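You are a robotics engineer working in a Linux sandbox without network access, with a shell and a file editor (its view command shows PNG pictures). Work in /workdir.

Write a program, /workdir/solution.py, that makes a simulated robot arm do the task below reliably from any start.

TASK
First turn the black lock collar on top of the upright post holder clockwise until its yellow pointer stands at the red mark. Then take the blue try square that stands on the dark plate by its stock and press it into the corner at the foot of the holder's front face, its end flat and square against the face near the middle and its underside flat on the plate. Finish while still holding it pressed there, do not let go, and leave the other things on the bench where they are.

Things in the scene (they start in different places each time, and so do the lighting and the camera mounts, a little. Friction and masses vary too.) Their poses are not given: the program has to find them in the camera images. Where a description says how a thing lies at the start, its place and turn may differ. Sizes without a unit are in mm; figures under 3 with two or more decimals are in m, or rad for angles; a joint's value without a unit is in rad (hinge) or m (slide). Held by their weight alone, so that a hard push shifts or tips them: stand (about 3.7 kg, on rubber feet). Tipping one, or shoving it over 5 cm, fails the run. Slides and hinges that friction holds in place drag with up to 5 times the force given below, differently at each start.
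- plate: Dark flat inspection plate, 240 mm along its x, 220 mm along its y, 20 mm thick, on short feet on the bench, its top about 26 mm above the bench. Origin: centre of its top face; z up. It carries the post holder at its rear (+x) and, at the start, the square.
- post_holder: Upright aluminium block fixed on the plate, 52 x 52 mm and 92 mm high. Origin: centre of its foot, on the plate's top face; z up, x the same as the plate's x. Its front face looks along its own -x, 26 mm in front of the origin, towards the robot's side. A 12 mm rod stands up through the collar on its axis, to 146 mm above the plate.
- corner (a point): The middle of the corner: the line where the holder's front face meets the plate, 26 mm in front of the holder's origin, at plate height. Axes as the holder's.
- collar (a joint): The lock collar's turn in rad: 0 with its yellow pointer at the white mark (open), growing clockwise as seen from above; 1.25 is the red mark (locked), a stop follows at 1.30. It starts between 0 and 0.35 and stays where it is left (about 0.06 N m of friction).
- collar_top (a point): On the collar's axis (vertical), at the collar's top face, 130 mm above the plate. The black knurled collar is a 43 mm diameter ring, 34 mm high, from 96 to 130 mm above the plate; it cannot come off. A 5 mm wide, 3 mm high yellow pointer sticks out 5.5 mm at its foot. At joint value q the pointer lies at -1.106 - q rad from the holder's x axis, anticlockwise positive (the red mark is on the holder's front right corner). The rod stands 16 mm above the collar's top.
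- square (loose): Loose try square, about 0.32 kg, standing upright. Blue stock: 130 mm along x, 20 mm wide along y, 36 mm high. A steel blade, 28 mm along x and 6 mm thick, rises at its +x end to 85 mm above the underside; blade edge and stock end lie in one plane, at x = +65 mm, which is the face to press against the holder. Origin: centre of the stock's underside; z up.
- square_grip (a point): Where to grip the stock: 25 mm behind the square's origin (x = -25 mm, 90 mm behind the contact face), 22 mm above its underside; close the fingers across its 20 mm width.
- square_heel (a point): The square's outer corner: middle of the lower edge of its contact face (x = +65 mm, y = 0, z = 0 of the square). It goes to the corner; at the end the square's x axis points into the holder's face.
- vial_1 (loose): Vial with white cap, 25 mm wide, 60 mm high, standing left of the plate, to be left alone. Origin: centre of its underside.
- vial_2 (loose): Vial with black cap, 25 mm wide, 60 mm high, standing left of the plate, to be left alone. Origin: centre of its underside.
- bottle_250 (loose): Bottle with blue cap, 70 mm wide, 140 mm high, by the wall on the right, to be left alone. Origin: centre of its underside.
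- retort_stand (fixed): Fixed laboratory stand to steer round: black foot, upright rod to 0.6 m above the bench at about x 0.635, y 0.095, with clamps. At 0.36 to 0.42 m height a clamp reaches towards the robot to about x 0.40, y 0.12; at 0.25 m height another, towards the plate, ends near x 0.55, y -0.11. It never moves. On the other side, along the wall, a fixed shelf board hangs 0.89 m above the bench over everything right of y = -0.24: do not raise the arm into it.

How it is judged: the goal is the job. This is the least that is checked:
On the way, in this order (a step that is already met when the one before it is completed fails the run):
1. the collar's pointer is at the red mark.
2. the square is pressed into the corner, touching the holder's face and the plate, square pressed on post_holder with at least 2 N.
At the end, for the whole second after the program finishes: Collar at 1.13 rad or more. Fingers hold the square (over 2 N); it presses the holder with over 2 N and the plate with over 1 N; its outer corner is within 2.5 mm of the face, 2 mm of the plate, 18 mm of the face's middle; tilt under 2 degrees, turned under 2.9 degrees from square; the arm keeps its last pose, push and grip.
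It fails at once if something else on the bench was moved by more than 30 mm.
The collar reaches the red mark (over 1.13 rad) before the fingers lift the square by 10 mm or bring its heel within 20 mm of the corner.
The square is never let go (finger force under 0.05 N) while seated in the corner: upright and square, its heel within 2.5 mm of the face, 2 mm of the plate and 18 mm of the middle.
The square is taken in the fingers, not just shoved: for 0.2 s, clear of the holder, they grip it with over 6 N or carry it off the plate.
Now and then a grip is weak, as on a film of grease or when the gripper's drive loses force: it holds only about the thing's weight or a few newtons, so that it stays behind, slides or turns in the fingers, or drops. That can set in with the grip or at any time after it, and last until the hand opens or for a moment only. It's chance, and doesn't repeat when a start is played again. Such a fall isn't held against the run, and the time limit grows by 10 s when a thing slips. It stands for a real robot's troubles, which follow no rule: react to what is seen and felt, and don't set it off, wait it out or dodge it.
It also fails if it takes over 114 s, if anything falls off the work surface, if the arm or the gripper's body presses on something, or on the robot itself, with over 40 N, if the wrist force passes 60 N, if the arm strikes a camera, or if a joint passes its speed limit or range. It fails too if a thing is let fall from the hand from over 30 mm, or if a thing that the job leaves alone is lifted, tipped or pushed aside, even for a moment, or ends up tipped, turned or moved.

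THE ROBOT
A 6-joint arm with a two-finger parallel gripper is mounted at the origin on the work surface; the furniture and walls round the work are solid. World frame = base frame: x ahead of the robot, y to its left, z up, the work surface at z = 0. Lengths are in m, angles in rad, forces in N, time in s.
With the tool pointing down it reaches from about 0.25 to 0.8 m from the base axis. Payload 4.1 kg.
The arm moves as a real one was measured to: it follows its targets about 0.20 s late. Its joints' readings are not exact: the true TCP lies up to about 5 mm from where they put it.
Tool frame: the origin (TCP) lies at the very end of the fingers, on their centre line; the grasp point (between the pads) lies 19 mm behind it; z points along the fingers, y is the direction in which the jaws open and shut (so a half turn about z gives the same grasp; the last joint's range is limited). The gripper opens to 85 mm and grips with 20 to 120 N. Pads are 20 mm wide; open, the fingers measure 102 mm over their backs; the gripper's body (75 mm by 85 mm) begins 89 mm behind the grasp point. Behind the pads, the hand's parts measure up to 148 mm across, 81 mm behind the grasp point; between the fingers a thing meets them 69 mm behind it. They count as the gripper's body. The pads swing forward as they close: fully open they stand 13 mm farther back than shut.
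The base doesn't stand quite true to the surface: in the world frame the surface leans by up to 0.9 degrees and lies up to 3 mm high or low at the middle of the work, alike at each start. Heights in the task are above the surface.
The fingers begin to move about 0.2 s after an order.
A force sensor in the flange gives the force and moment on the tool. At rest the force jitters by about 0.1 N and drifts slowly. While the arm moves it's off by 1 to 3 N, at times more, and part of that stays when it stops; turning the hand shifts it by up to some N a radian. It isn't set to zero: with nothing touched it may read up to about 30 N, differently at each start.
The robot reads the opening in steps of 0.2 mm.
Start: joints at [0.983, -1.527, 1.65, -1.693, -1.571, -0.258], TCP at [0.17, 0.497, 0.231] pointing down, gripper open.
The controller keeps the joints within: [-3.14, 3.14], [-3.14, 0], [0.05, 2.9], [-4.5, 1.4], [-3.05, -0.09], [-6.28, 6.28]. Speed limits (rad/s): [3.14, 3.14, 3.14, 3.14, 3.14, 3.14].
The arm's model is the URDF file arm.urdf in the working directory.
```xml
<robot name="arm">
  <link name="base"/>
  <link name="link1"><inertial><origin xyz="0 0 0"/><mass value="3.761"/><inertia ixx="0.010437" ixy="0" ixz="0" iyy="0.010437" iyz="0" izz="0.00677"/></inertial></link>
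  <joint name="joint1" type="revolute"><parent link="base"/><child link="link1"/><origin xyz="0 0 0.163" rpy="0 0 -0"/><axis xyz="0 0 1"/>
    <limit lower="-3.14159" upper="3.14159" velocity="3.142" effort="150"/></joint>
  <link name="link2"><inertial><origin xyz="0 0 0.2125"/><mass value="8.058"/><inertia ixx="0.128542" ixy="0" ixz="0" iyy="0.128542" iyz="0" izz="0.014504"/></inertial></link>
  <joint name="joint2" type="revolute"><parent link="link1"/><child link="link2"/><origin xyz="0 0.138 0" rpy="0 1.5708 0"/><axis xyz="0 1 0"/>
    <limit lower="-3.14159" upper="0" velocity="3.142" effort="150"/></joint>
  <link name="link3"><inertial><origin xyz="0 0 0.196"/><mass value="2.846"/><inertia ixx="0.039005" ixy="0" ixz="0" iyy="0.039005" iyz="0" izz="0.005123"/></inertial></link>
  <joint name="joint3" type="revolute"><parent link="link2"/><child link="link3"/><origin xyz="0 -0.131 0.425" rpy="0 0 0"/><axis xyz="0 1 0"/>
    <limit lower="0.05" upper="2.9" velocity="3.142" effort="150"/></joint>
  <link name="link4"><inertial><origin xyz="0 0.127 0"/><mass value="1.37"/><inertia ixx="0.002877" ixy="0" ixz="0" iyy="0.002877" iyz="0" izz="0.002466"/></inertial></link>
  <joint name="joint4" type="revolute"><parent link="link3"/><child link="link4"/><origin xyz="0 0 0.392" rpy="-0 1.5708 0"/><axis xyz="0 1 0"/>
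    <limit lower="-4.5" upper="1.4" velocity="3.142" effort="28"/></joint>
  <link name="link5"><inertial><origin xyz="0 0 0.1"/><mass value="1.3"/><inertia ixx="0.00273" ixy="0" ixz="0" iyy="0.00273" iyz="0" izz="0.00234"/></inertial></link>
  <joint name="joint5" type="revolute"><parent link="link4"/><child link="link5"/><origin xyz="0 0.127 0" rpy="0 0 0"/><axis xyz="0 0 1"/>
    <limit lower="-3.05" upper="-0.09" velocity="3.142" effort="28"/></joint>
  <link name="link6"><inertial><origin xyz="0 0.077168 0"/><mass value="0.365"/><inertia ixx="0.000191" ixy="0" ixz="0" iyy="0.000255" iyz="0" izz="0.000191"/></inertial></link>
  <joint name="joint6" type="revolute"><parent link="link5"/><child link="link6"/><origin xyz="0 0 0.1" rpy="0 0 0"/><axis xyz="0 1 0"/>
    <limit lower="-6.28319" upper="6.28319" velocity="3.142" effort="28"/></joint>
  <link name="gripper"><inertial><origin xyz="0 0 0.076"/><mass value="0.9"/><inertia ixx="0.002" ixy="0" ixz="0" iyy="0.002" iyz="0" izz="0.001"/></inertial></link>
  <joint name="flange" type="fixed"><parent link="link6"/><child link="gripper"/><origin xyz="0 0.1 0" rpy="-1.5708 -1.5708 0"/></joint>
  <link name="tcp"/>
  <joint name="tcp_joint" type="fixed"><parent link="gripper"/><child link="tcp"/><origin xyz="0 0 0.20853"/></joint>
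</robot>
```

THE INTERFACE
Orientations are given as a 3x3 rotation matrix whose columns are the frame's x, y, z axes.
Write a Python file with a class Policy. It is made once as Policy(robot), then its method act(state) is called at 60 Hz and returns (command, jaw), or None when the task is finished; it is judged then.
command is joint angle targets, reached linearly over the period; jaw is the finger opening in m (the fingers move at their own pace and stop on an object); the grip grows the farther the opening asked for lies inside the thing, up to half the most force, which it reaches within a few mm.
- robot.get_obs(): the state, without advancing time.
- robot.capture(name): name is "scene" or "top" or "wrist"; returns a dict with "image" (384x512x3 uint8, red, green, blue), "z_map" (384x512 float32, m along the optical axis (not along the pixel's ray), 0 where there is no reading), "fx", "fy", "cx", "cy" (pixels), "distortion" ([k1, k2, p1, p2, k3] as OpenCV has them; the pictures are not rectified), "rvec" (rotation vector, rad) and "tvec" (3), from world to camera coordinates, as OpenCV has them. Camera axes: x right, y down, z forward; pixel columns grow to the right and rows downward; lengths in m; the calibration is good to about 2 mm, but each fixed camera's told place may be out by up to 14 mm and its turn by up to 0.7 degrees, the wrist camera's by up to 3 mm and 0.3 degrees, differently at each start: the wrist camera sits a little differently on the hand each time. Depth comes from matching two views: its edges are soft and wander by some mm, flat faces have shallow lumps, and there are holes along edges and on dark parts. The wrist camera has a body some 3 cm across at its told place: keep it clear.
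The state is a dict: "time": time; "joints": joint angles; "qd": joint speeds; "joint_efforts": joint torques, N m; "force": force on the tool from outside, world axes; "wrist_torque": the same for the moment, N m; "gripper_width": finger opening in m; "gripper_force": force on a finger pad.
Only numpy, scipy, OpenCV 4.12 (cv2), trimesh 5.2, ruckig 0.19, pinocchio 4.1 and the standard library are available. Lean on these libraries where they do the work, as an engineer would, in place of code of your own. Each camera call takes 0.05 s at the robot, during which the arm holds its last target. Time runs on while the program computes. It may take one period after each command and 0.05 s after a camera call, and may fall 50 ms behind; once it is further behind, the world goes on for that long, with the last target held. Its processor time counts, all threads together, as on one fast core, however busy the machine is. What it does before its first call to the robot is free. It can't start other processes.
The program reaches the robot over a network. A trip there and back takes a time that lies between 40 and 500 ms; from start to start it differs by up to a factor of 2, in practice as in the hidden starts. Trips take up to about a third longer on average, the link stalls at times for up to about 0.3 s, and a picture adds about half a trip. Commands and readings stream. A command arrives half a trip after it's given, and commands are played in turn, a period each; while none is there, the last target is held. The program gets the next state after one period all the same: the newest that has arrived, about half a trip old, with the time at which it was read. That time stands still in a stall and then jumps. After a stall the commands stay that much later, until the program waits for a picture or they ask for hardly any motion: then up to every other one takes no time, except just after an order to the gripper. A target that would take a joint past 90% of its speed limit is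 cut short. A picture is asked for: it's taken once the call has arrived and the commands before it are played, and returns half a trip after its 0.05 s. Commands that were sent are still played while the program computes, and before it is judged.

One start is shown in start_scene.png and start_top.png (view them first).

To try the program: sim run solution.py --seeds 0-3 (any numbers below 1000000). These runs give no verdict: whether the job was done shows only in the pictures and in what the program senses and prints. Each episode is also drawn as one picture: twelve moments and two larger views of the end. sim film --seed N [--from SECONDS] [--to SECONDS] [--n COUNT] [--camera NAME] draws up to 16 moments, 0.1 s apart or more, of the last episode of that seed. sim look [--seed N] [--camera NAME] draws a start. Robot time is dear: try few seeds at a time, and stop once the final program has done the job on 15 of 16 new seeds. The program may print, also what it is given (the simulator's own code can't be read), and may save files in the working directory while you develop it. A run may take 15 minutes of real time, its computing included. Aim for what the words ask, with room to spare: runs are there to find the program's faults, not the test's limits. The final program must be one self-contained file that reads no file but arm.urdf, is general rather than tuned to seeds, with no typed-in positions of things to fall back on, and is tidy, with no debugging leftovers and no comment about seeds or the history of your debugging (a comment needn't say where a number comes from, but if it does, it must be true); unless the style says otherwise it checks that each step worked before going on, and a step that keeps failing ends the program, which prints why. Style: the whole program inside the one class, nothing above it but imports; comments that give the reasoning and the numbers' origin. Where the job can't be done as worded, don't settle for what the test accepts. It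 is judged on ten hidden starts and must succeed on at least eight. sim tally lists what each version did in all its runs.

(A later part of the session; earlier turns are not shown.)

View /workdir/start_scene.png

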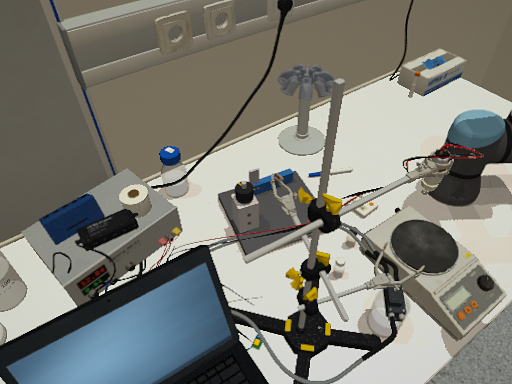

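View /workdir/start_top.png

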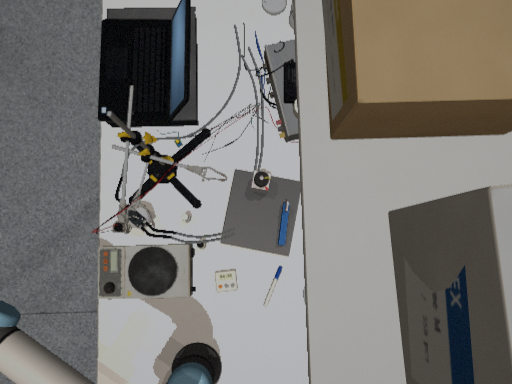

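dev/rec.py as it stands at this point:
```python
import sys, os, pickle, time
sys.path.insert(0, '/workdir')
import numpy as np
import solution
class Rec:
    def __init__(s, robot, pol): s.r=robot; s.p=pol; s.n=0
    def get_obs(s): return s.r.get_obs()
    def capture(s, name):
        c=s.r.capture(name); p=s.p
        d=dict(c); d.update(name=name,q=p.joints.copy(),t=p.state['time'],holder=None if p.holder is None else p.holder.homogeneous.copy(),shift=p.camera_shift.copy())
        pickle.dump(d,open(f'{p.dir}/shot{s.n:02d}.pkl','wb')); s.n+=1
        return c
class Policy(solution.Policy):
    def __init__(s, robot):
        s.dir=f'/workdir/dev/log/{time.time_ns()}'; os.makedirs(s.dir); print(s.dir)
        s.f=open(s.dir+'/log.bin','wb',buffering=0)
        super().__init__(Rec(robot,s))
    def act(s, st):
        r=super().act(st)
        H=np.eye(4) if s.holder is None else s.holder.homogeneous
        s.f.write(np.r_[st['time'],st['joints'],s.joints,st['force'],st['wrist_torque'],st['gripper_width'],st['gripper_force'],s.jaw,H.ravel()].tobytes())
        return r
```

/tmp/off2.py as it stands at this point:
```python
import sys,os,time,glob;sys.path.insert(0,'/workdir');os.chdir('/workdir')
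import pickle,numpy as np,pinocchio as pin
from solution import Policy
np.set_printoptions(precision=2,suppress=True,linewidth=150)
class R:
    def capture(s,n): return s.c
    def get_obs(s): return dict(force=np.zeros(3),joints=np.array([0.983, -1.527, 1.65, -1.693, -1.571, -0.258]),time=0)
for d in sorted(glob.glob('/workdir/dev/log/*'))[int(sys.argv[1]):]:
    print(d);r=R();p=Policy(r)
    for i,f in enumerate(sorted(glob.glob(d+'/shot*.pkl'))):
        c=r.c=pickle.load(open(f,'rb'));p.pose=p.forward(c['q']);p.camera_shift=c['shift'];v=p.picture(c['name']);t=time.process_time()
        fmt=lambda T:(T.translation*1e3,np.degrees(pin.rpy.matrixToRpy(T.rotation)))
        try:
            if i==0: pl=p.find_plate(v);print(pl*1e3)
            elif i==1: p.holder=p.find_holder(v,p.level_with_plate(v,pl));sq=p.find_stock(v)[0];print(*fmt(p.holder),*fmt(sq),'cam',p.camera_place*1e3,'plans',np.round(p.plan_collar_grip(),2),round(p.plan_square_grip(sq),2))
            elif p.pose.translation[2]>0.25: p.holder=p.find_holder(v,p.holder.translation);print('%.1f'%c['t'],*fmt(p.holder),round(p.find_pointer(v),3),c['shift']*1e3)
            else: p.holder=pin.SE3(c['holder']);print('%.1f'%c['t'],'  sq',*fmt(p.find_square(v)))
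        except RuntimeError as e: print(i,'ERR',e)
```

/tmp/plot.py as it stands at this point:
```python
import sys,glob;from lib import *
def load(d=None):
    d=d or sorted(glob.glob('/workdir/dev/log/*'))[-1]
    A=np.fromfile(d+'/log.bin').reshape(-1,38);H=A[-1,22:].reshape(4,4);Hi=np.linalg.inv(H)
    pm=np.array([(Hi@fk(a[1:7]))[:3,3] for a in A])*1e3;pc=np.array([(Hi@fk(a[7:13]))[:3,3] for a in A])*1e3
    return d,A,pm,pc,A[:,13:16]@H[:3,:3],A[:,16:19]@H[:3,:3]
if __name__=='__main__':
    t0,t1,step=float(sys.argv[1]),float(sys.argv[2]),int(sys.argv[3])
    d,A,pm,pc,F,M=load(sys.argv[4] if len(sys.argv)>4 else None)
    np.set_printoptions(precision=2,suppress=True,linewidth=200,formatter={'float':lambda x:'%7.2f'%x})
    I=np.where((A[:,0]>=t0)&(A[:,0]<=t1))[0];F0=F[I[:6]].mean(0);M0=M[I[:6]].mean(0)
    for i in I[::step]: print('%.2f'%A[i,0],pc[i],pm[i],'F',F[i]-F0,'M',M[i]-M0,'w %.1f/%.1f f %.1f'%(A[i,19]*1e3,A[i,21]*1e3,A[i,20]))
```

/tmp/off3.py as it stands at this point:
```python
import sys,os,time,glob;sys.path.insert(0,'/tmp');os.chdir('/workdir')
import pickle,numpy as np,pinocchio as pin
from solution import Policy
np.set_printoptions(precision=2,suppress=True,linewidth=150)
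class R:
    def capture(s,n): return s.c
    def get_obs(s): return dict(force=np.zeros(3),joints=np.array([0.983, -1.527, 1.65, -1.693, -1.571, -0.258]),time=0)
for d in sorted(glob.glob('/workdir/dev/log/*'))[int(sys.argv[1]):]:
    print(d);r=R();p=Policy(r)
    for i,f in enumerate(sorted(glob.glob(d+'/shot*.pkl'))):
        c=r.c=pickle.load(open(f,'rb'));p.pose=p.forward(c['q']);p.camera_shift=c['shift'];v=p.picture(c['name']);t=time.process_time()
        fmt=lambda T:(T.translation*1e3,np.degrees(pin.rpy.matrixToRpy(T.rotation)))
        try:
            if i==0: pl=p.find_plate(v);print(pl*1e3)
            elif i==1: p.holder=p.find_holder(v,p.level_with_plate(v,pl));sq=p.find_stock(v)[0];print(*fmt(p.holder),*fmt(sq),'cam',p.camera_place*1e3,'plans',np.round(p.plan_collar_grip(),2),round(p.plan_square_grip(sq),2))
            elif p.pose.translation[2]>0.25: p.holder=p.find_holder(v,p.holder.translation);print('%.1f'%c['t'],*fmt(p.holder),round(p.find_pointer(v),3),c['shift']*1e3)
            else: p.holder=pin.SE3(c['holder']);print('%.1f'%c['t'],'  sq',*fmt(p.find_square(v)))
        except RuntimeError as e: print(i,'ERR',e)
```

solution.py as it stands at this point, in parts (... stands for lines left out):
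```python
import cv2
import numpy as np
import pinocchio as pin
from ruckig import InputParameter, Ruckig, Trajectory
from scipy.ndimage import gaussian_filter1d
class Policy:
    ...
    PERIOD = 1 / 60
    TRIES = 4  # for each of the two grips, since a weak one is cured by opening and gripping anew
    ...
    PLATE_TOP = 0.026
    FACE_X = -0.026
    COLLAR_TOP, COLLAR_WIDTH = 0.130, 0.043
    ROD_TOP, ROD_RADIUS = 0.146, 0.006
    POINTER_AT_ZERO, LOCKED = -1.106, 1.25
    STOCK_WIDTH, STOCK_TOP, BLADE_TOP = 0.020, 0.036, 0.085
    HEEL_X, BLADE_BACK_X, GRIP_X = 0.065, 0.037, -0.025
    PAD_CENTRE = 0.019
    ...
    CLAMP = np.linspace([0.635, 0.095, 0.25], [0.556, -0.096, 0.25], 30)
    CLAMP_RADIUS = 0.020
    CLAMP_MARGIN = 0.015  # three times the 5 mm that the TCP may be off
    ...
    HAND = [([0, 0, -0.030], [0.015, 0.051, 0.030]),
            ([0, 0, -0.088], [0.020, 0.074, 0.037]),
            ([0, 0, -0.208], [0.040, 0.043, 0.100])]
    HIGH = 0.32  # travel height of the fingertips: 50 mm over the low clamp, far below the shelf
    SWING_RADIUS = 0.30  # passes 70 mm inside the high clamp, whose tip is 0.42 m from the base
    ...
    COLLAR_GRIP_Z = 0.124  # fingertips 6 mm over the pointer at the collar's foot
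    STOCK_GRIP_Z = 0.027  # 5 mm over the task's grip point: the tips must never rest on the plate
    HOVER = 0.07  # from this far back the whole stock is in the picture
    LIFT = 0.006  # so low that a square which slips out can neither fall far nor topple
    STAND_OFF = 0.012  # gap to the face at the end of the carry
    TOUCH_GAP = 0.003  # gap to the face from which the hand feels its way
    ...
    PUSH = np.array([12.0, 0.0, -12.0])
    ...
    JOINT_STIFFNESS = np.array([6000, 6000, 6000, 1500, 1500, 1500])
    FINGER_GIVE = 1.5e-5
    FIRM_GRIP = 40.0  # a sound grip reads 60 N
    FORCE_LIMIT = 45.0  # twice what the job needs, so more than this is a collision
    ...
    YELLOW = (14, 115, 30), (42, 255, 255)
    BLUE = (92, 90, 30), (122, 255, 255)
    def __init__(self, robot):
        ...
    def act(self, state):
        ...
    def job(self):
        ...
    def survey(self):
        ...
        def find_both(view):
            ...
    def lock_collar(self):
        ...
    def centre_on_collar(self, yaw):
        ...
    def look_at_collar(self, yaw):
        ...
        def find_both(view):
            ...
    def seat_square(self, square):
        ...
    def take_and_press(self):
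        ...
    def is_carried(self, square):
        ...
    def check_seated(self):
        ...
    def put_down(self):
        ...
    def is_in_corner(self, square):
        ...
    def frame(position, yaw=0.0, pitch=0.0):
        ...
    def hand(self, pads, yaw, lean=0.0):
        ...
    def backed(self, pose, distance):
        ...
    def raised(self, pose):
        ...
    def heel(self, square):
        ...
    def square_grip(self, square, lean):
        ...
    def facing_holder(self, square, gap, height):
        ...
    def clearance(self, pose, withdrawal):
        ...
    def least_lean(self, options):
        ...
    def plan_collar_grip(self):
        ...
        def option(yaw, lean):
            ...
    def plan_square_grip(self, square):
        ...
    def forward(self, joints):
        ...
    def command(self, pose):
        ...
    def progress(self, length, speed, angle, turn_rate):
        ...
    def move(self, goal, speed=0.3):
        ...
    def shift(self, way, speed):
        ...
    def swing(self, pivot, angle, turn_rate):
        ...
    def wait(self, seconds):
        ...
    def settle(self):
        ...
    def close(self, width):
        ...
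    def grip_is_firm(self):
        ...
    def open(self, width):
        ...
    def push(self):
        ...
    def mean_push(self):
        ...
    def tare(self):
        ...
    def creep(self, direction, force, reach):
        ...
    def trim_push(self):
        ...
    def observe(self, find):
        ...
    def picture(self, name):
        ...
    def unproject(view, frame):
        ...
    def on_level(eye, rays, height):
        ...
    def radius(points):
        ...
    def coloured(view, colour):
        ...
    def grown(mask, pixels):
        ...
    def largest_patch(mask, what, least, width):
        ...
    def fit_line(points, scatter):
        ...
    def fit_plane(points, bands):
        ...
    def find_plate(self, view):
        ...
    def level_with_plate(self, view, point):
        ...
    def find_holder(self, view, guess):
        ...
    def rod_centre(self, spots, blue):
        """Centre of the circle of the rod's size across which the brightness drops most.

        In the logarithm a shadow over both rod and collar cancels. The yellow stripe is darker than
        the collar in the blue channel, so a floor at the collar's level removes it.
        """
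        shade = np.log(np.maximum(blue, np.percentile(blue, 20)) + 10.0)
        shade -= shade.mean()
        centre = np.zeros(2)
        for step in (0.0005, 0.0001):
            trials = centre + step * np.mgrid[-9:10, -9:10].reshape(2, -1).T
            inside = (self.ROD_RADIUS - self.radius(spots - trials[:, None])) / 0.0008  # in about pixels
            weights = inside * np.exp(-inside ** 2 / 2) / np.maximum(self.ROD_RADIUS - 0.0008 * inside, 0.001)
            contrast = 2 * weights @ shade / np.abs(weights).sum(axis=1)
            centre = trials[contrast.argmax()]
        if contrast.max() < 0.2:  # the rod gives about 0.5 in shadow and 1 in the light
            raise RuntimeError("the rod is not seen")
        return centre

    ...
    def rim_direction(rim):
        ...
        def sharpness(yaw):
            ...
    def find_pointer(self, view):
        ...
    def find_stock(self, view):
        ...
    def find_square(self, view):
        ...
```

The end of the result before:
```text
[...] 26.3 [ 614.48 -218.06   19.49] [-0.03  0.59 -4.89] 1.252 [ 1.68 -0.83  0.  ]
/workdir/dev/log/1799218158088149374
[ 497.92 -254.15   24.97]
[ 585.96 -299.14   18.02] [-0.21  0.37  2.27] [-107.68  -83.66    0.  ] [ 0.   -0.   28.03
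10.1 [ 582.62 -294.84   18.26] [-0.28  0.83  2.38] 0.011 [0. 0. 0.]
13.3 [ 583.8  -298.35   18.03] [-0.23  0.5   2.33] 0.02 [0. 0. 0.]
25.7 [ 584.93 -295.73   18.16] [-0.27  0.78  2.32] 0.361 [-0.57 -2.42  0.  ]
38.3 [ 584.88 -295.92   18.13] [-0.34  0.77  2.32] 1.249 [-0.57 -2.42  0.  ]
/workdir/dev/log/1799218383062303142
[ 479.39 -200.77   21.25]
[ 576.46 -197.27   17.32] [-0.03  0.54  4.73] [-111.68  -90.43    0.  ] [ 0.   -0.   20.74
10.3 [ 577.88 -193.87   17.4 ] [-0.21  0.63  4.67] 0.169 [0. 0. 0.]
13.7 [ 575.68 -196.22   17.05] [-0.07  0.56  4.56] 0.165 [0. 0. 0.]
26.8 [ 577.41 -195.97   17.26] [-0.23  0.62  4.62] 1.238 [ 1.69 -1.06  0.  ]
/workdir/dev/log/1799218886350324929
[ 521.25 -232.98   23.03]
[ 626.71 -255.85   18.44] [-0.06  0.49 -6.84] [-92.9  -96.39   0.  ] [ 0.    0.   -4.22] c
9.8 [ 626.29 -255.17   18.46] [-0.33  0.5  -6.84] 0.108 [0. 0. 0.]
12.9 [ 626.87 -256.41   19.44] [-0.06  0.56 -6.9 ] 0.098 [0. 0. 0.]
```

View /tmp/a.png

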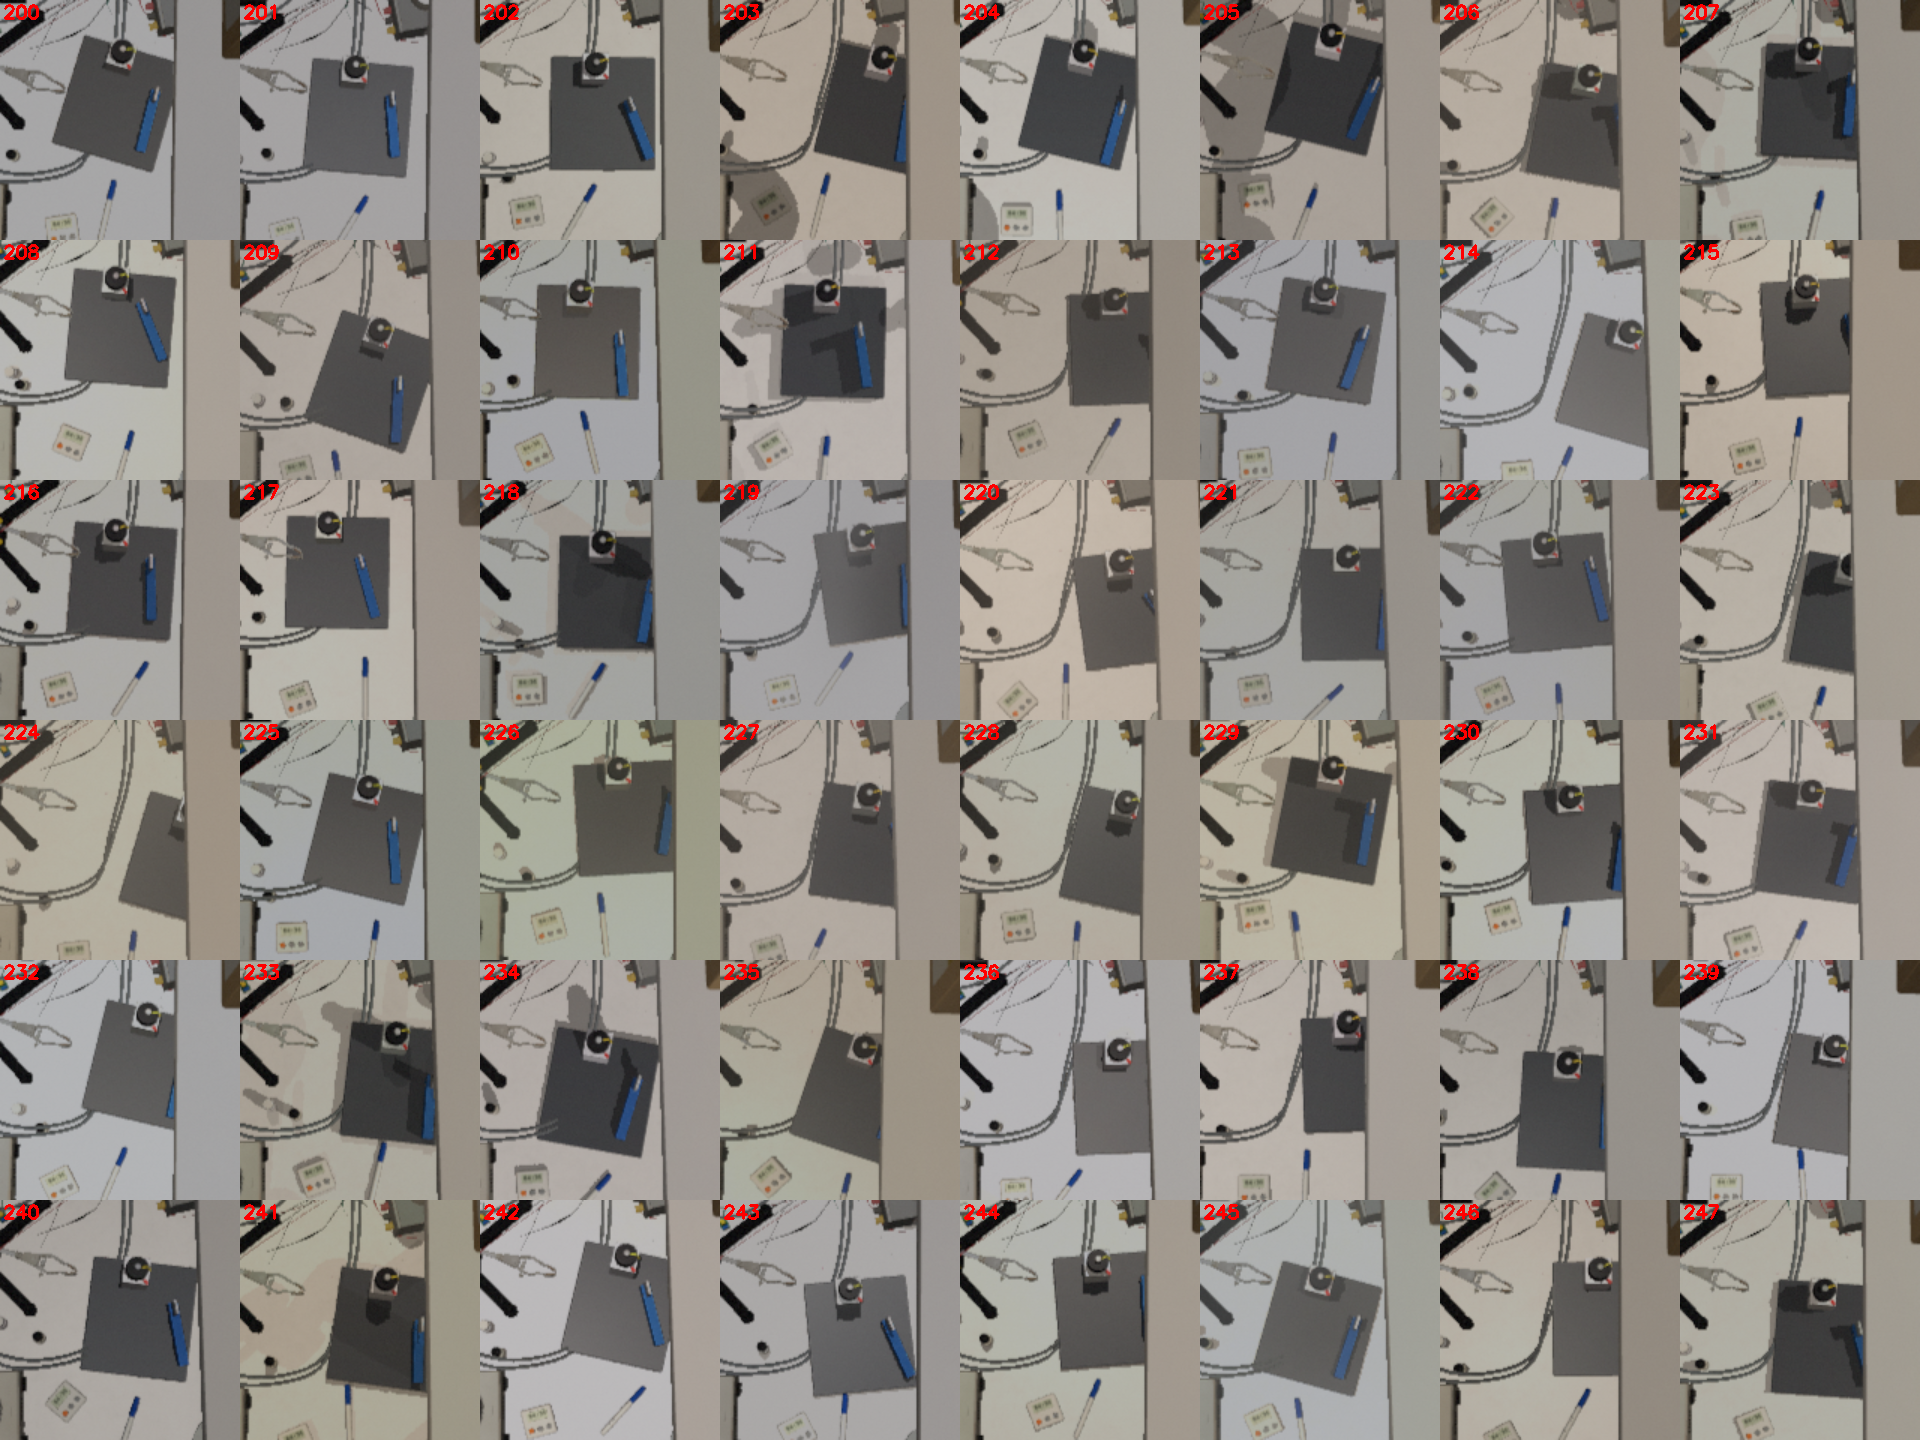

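```bash
cd /workdir && for s in 224 217 246; do sim run dev/rec.py --seeds $s; done; OMP_NUM_THREADS=1 python /tmp/off2.py -3; cd /tmp; python sheet.py -3
```

View /tmp/a.png

```text
seed 224: ran (56.57 s, 0.31 s of it while the program computed)
  peaks (forces smoothed over 0.04 s; joint_speed as a share of its limit): {'wrist_N': 20.01, 'joint_speed': 0.44}
  printed:
    /workdir/dev/log/1799219186964667692
    The collar is locked at 1.24 rad.
    The square is seated: heel [-0.5 -0.3  0.2] mm from the corner, tilt -0.1 and turn -0.0 degrees, 12.1 N on the holder and 13.0 N on the plate.
seed 224 drawn, picture: /workdir/pics/film_18_224.png
1 run
seed 217: ran (59.62 s, 0.31 s of it while the program computed)
  peaks (forces smoothed over 0.04 s; joint_speed as a share of its limit): {'wrist_N': 27.43, 'joint_speed': 0.54}
  printed:
    /workdir/dev/log/1799219274160078533
    The collar is locked at 1.24 rad.
    Putting the square down again: it slipped when lifted.
    The square is seated: heel [ 1.3 -0.1  0.3] mm from the corner, tilt -0.2 and turn 0.1 degrees, 12.2 N on the holder and 12.8 N on the plate.
seed 217 drawn, picture: /workdir/pics/film_19_217.png
1 run
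seed 246: ran (51.75 s, 0.4 s of it while the program computed)
  peaks (forces smoothed over 0.04 s; joint_speed as a share of its limit): {'wrist_N': 16.89, 'joint_speed': 0.44}
  printed:
    /workdir/dev/log/1799219369316526546
    The collar is locked at 1.23 rad.
    The square is seated: heel [-0.9 -0.4  0.1] mm from the corner, tilt -0.1 and turn -0.0 degrees, 11.6 N on the holder and 12.7 N on the plate.
seed 246 drawn, picture: /workdir/pics/film_20_246.png
1 run
/workdir/dev/log/1799219186964667692
[ 456.31 -265.86   13.46]
[ 557.91 -337.77   18.18] [ -0.27   0.34 -16.81] [-97.3  -86.44   0.  ] [ 0.   -0.   30.79] cam [  64.34    6.34 -187.39] plans [-1.2  0. ] 0.0
10.5 [ 558.05 -331.42   18.55] [ -0.44   0.61 -16.7 ] 0.129 [0. 0. 0.]
13.9 [ 555.84 -336.06   18.3 ] [ -0.36   0.4  -16.7 ] 0.123 [0. 0. 0.]
27.0 [ 559.31 -334.59   18.47] [ -0.42   0.55 -16.7 ] 1.243 [ 1.82 -3.14  0.  ]
32.2   sq [-96.63 -87.98   0.16] [ 0.   -0.24 25.54]
37.5   sq [-97.3  -88.     5.21] [ 0.    0.1  25.53]
40.6   sq [-103.2    -0.11    6.29] [-0.01 -0.1  -0.02]
54.2   sq [-91.47  -0.33   0.06] [-0.   -0.1  -0.01]
/workdir/dev/log/1799219274160078533
[ 525.13 -167.09   15.64]
[ 623.79 -161.57   16.3 ] [-0.09  0.79 -1.05] [-128.34  -83.29    0.  ] [ 0.   -0.   19.83] cam [  64.34    6.34 -187.39] plans [-0.6  0. ] -0.2
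9.2 [ 623.31 -157.57   16.22] [-0.03  0.71 -1.23] 0.318 [0. 0. 0.]
12.5 [ 624.06 -162.12   16.4 ] [-0.16  0.81 -1.06] 0.328 [0. 0. 0.]
25.3 [ 625.95 -159.25   16.13] [ 0.    0.76 -1.17] 1.236 [ 2.32 -2.3   0.  ]
29.8   sq [-117.49  -81.83    0.11] [-0.   -0.2  16.39]
35.0   sq [-118.88  -82.18    0.95] [ 0.02  0.64 16.41]
35.5   sq [-118.93  -82.15    0.99] [ 0.02  0.71 16.36]
38.3   sq [-118.68  -82.06    0.09] [-0.01 -0.16 16.34]
43.2   sq [-119.01  -82.01    5.22] [ 0.    0.09 16.39]
45.8   sq [-103.12   -0.13    6.77] [ 0.    0.03 -0.1 ]
57.5   sq [-89.72  -0.22   0.08] [-0.   -0.15  0.07]
/workdir/dev/log/1799219369316526546
[ 518.13 -246.64   13.46]
[ 605.24 -277.73   16.85] [-0.23  0.44  0.49] [-104.17  -99.56    0.  ] [ 0.   -0.   30.46] cam [  64.34    6.33 -187.39] plans [-1.2  0. ] 0.0
9.8 [ 599.72 -274.78   17.05] [-0.31  0.81  0.66] 0.049 [0. 0. 0.]
13.0 [ 603.53 -278.29   16.83] [-0.34  0.51  0.61] 0.053 [0. 0. 0.]
25.4 [ 603.43 -274.26   16.94] [-0.35  0.76  0.43] 1.23 [-1.58 -3.31  0.  ]
30.5   sq [-98.02 -97.51   0.11] [-0.   -0.15 27.24]
35.2   sq [-98.84 -97.14   5.04] [ 0.    0.15 27.09]
38.0   sq [-103.14    0.07    6.25] [-0.   -0.12  0.06]
49.6   sq [-91.87  -0.4   -0.  ] [-0.  -0.1 -0. ]
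```

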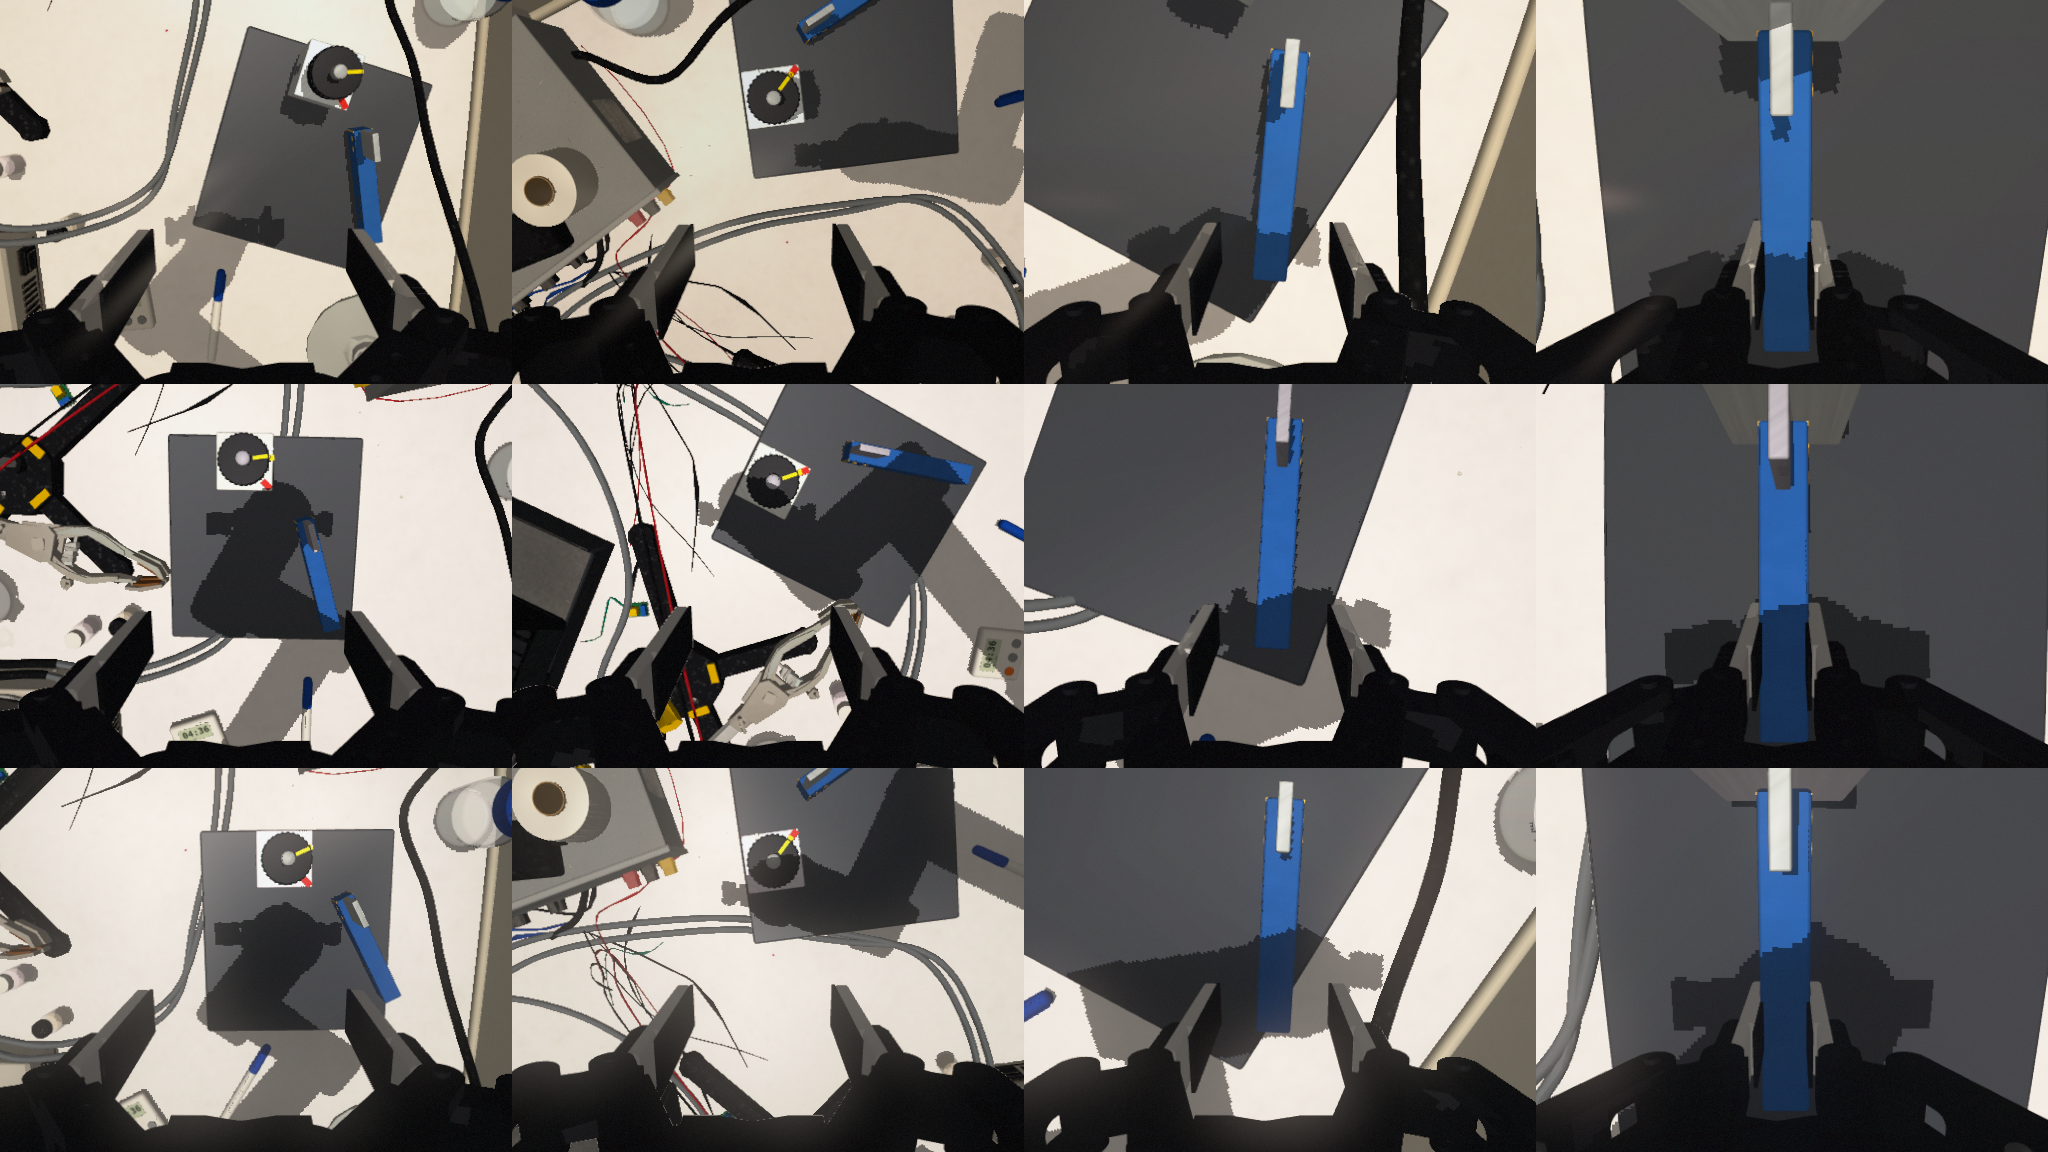

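```bash
cd /workdir; sed 's/        if contrast.max() < 0.2:/        print("      rod",np.round(centre*1e3,1),round(contrast.max(),2))\n&/' solution.py > /tmp/solution.py; OMP_NUM_THREADS=1 python /tmp/off3.py -3 | grep -E "rod|log"; cd /tmp; python - <<'E'
from plot import *
np.set_printoptions(precision=1,suppress=True)
for d in sorted(glob.glob('/workdir/dev/log/*'))[-3:]:
    d,A,pm,pc,F,M=load(d);F=F-F[:5].mean(0);n=np.linalg.norm(F,axis=1)
    for a,b in ((0,16),(16,27),(27,44),(44,70)):
        I=np.where((A[:,0]>a)&(A[:,0]<b))[0];i=I[n[I].argmax()];print(round(A[i,0],1),F[i],pm[i],end=' | ')
    print()
d=sorted(glob.glob('/workdir/dev/log/*'))[-1]
S=[pickle.load(open(f,'rb')) for f in sorted(glob.glob(d+'/shot*.pkl'))[2:5]]
cv2.imwrite('/tmp/a.png',np.hstack([cv2.resize(c['image'][45:141,210:306,::-1],None,fx=5,fy=5,interpolation=cv2.INTER_NEAREST) for c in S]))
E
python plot.py 51 57 12 /workdir/dev/log/1799219274160078533
```

View /tmp/a.png

```text
/workdir/dev/log/1799219186964667692
      rod [-0.2 -1.2] 0.79
      rod [0.2 0.3] 0.83
      rod [-0.4  0.2] 0.83
      rod [0.4 0.4] 0.81
/workdir/dev/log/1799219274160078533
      rod [-0.1  0.2] 0.77
      rod [-0.5  1.1] 0.9
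      rod [-0.5 -0.1] 0.76
      rod [0.  0.7] 0.89
/workdir/dev/log/1799219369316526546
      rod [-0.6 -0.5] 0.51
      rod [0.1 0.6] 0.48
      rod [-0.3  0.2] 0.46
      rod [-0.2  0.8] 0.43
12.3 [3.9 0.5 1. ] [ 10.1  48.  294. ] | 19.8 [-4.1  1.4  9.6] [ -0.3  -0.7 105.4] | 36.2 [-1.7  1.8  7.6] [-119.1  -98.9    8.3] | 51.5 [-13.3   3.2  15.2] [-116.    -0.4    8.1] | 
3.3 [1.7 4.1 0.4] [-360.6  271.9  299.1] | 18.0 [-3.9 -2.5 10.7] [  0.1  -0.7 106. ] | 42.0 [-1.7  2.   7.4] [-138.9  -88.1    8.6] | 56.3 [-19.5   4.1  19.2] [-110.8   -0.3    7.9] | 
3.8 [ 4.4  1.2 -0.7] [-305.6  251.4  300.6] | 18.4 [-5.1 -1.  11.2] [ -0.6  -0.9 105.7] | 34.1 [-0.8  1.3  6.3] [-120.1 -109.1    8.3] | 46.6 [-11.3   2.3  12.1] [-116.3   -1.1    8.3] | 
51.03 [-114.82   -0.03   10.14] [-115.12    0.14   10.47] F [  -0.15   -0.14   -0.10] M [  -0.01    0.01   -0.00] w 17.1/10.0 f 58.8
51.25 [-114.82   -0.03    9.80] [-115.12    0.13   10.12] F [  -0.01   -0.27   -0.07] M [   0.01   -0.01    0.00] w 17.1/10.0 f 58.8
51.44 [-114.82   -0.03    9.50] [-115.13    0.10    9.85] F [   0.20   -0.19   -0.09] M [  -0.00   -0.01   -0.00] w 17.1/10.0 f 58.8
51.65 [-114.82   -0.03    9.19] [-115.13    0.14    9.53] F [  -0.05   -0.21    0.07] M [  -0.00   -0.01   -0.02] w 17.1/10.0 f 58.8
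51.85 [-114.82   -0.03    8.90] [-115.13    0.13    9.22] F [  -0.13   -0.33   -0.01] M [   0.01    0.00   -0.01] w 17.1/10.0 f 58.8
52.05 [-114.82   -0.03    8.59] [-115.14    0.11    8.92] F [   0.01   -0.25   -0.04] M [   0.01    0.00   -0.00] w 17.1/10.0 f 58.8
52.25 [-114.82   -0.03    8.29] [-115.11    0.13    8.65] F [  -0.10   -0.10   -0.15] M [  -0.01   -0.01   -0.00] w 17.1/10.0 f 58.8
52.43 [-114.82   -0.03    8.00] [-115.13    0.10    8.35] F [  -0.08   -0.24   -0.39] M [   0.01    0.02   -0.01] w 17.1/10.0 f 58.8
52.64 [-114.82   -0.03    7.70] [-115.10    0.11    8.05] F [  -0.32   -0.04    0.86] M [   0.03   -0.02    0.01] w 17.1/10.0 f 58.8
52.85 [-114.82   -0.03    7.63] [-114.92    0.02    7.99] F [  -0.87    0.31    4.34] M [   0.10    0.02    0.03] w 17.1/10.0 f 59.1
53.05 [-114.42   -0.03    7.63] [-114.75   -0.06    7.93] F [  -1.51    0.78    7.48] M [   0.21    0.02    0.04] w 17.1/10.0 f 59.4
53.25 [-114.02   -0.03    7.63] [-114.65   -0.09    7.93] F [  -2.05    0.61    8.53] M [   0.22    0.04    0.05] w 17.1/10.0 f 59.7
53.43 [-113.62   -0.03    7.63] [-114.38   -0.12    7.94] F [  -2.04    0.60    8.75] M [   0.16    0.09    0.03] w 17.1/10.0 f 59.7
53.65 [-113.24   -0.03    7.63] [-114.02   -0.19    7.91] F [  -2.02    0.17    8.56] M [   0.07    0.09    0.01] w 17.1/10.0 f 59.7
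53.84 [-112.86   -0.03    7.63] [-113.62   -0.22    7.96] F [  -2.09    0.25    8.55] M [   0.06    0.08   -0.01] w 17.1/10.0 f 59.7
54.04 [-112.46   -0.03    7.63] [-113.22   -0.20    7.94] F [  -2.29   -0.08    8.44] M [   0.02    0.08   -0.00] w 17.1/10.0 f 59.7
54.24 [-112.06   -0.03    7.63] [-112.84   -0.24    7.96] F [  -2.33    0.07    8.40] M [   0.02    0.09   -0.00] w 17.1/10.0 f 59.7
54.45 [-111.69   -0.03    7.63] [-112.41   -0.22    7.97] F [  -2.51   -0.12    8.64] M [   0.03    0.09   -0.00] w 17.1/10.0 f 59.7
54.65 [-111.30   -0.03    7.63] [-112.04   -0.22    7.95] F [  -2.66   -0.31    8.31] M [   0.04    0.08   -0.00] w 17.1/10.0 f 59.7
54.85 [-110.90   -0.03    7.63] [-111.67   -0.23    7.95] F [  -2.62   -0.14    8.63] M [   0.03    0.09    0.00] w 17.1/10.0 f 59.7
55.05 [-110.50   -0.03    7.63] [-111.27   -0.24    7.95] F [  -2.49   -0.32    8.71] M [   0.03    0.09   -0.01] w 17.1/10.0 f 59.7
55.25 [-110.20   -0.03    7.63] [-110.99   -0.24    7.95] F [  -6.59    0.65   12.23] M [   0.23    1.04    0.04] w 17.1/10.0 f 60.1
55.45 [-110.20   -0.03    7.63] [-110.91   -0.24    7.91] F [ -13.74    1.72   17.59] M [   0.58    2.66    0.11] w 17.1/10.0 f 60.7
55.65 [-110.20   -0.03    7.63] [-110.81   -0.23    7.93] F [ -18.85    2.64   21.33] M [   0.84    3.84    0.17] w 17.1/10.0 f 61.2
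55.85 [-110.20   -0.03    7.63] [-110.81   -0.27    7.91] F [ -19.94    2.93   22.15] M [   0.88    4.11    0.18] w 17.1/10.0 f 61.3
56.05 [-110.20   -0.03    7.63] [-110.79   -0.30    7.95] F [ -20.14    3.03   22.15] M [   0.88    4.13    0.18] w 17.1/10.0 f 61.4
56.25 [-110.24   -0.00    7.74] [-110.82   -0.26    7.89] F [ -20.00    3.10   22.21] M [   0.90    4.13    0.17] w 17.1/10.0 f 61.4
56.45 [-110.32    0.06    8.00] [-110.82   -0.28    7.89] F [ -20.13    3.11   22.21] M [   0.90    4.14    0.18] w 17.1/10.0 f 61.4
56.65 [-110.32    0.06    8.01] [-110.83   -0.23    7.93] F [ -18.06    2.16   18.92] M [   0.64    3.68    0.13] w 17.1/10.0 f 61.1
56.83 [-110.32    0.06    8.01] [-110.83   -0.27    8.02] F [ -13.65    0.41   13.67] M [   0.20    2.85    0.05] w 17.1/10.0 f 60.4
```

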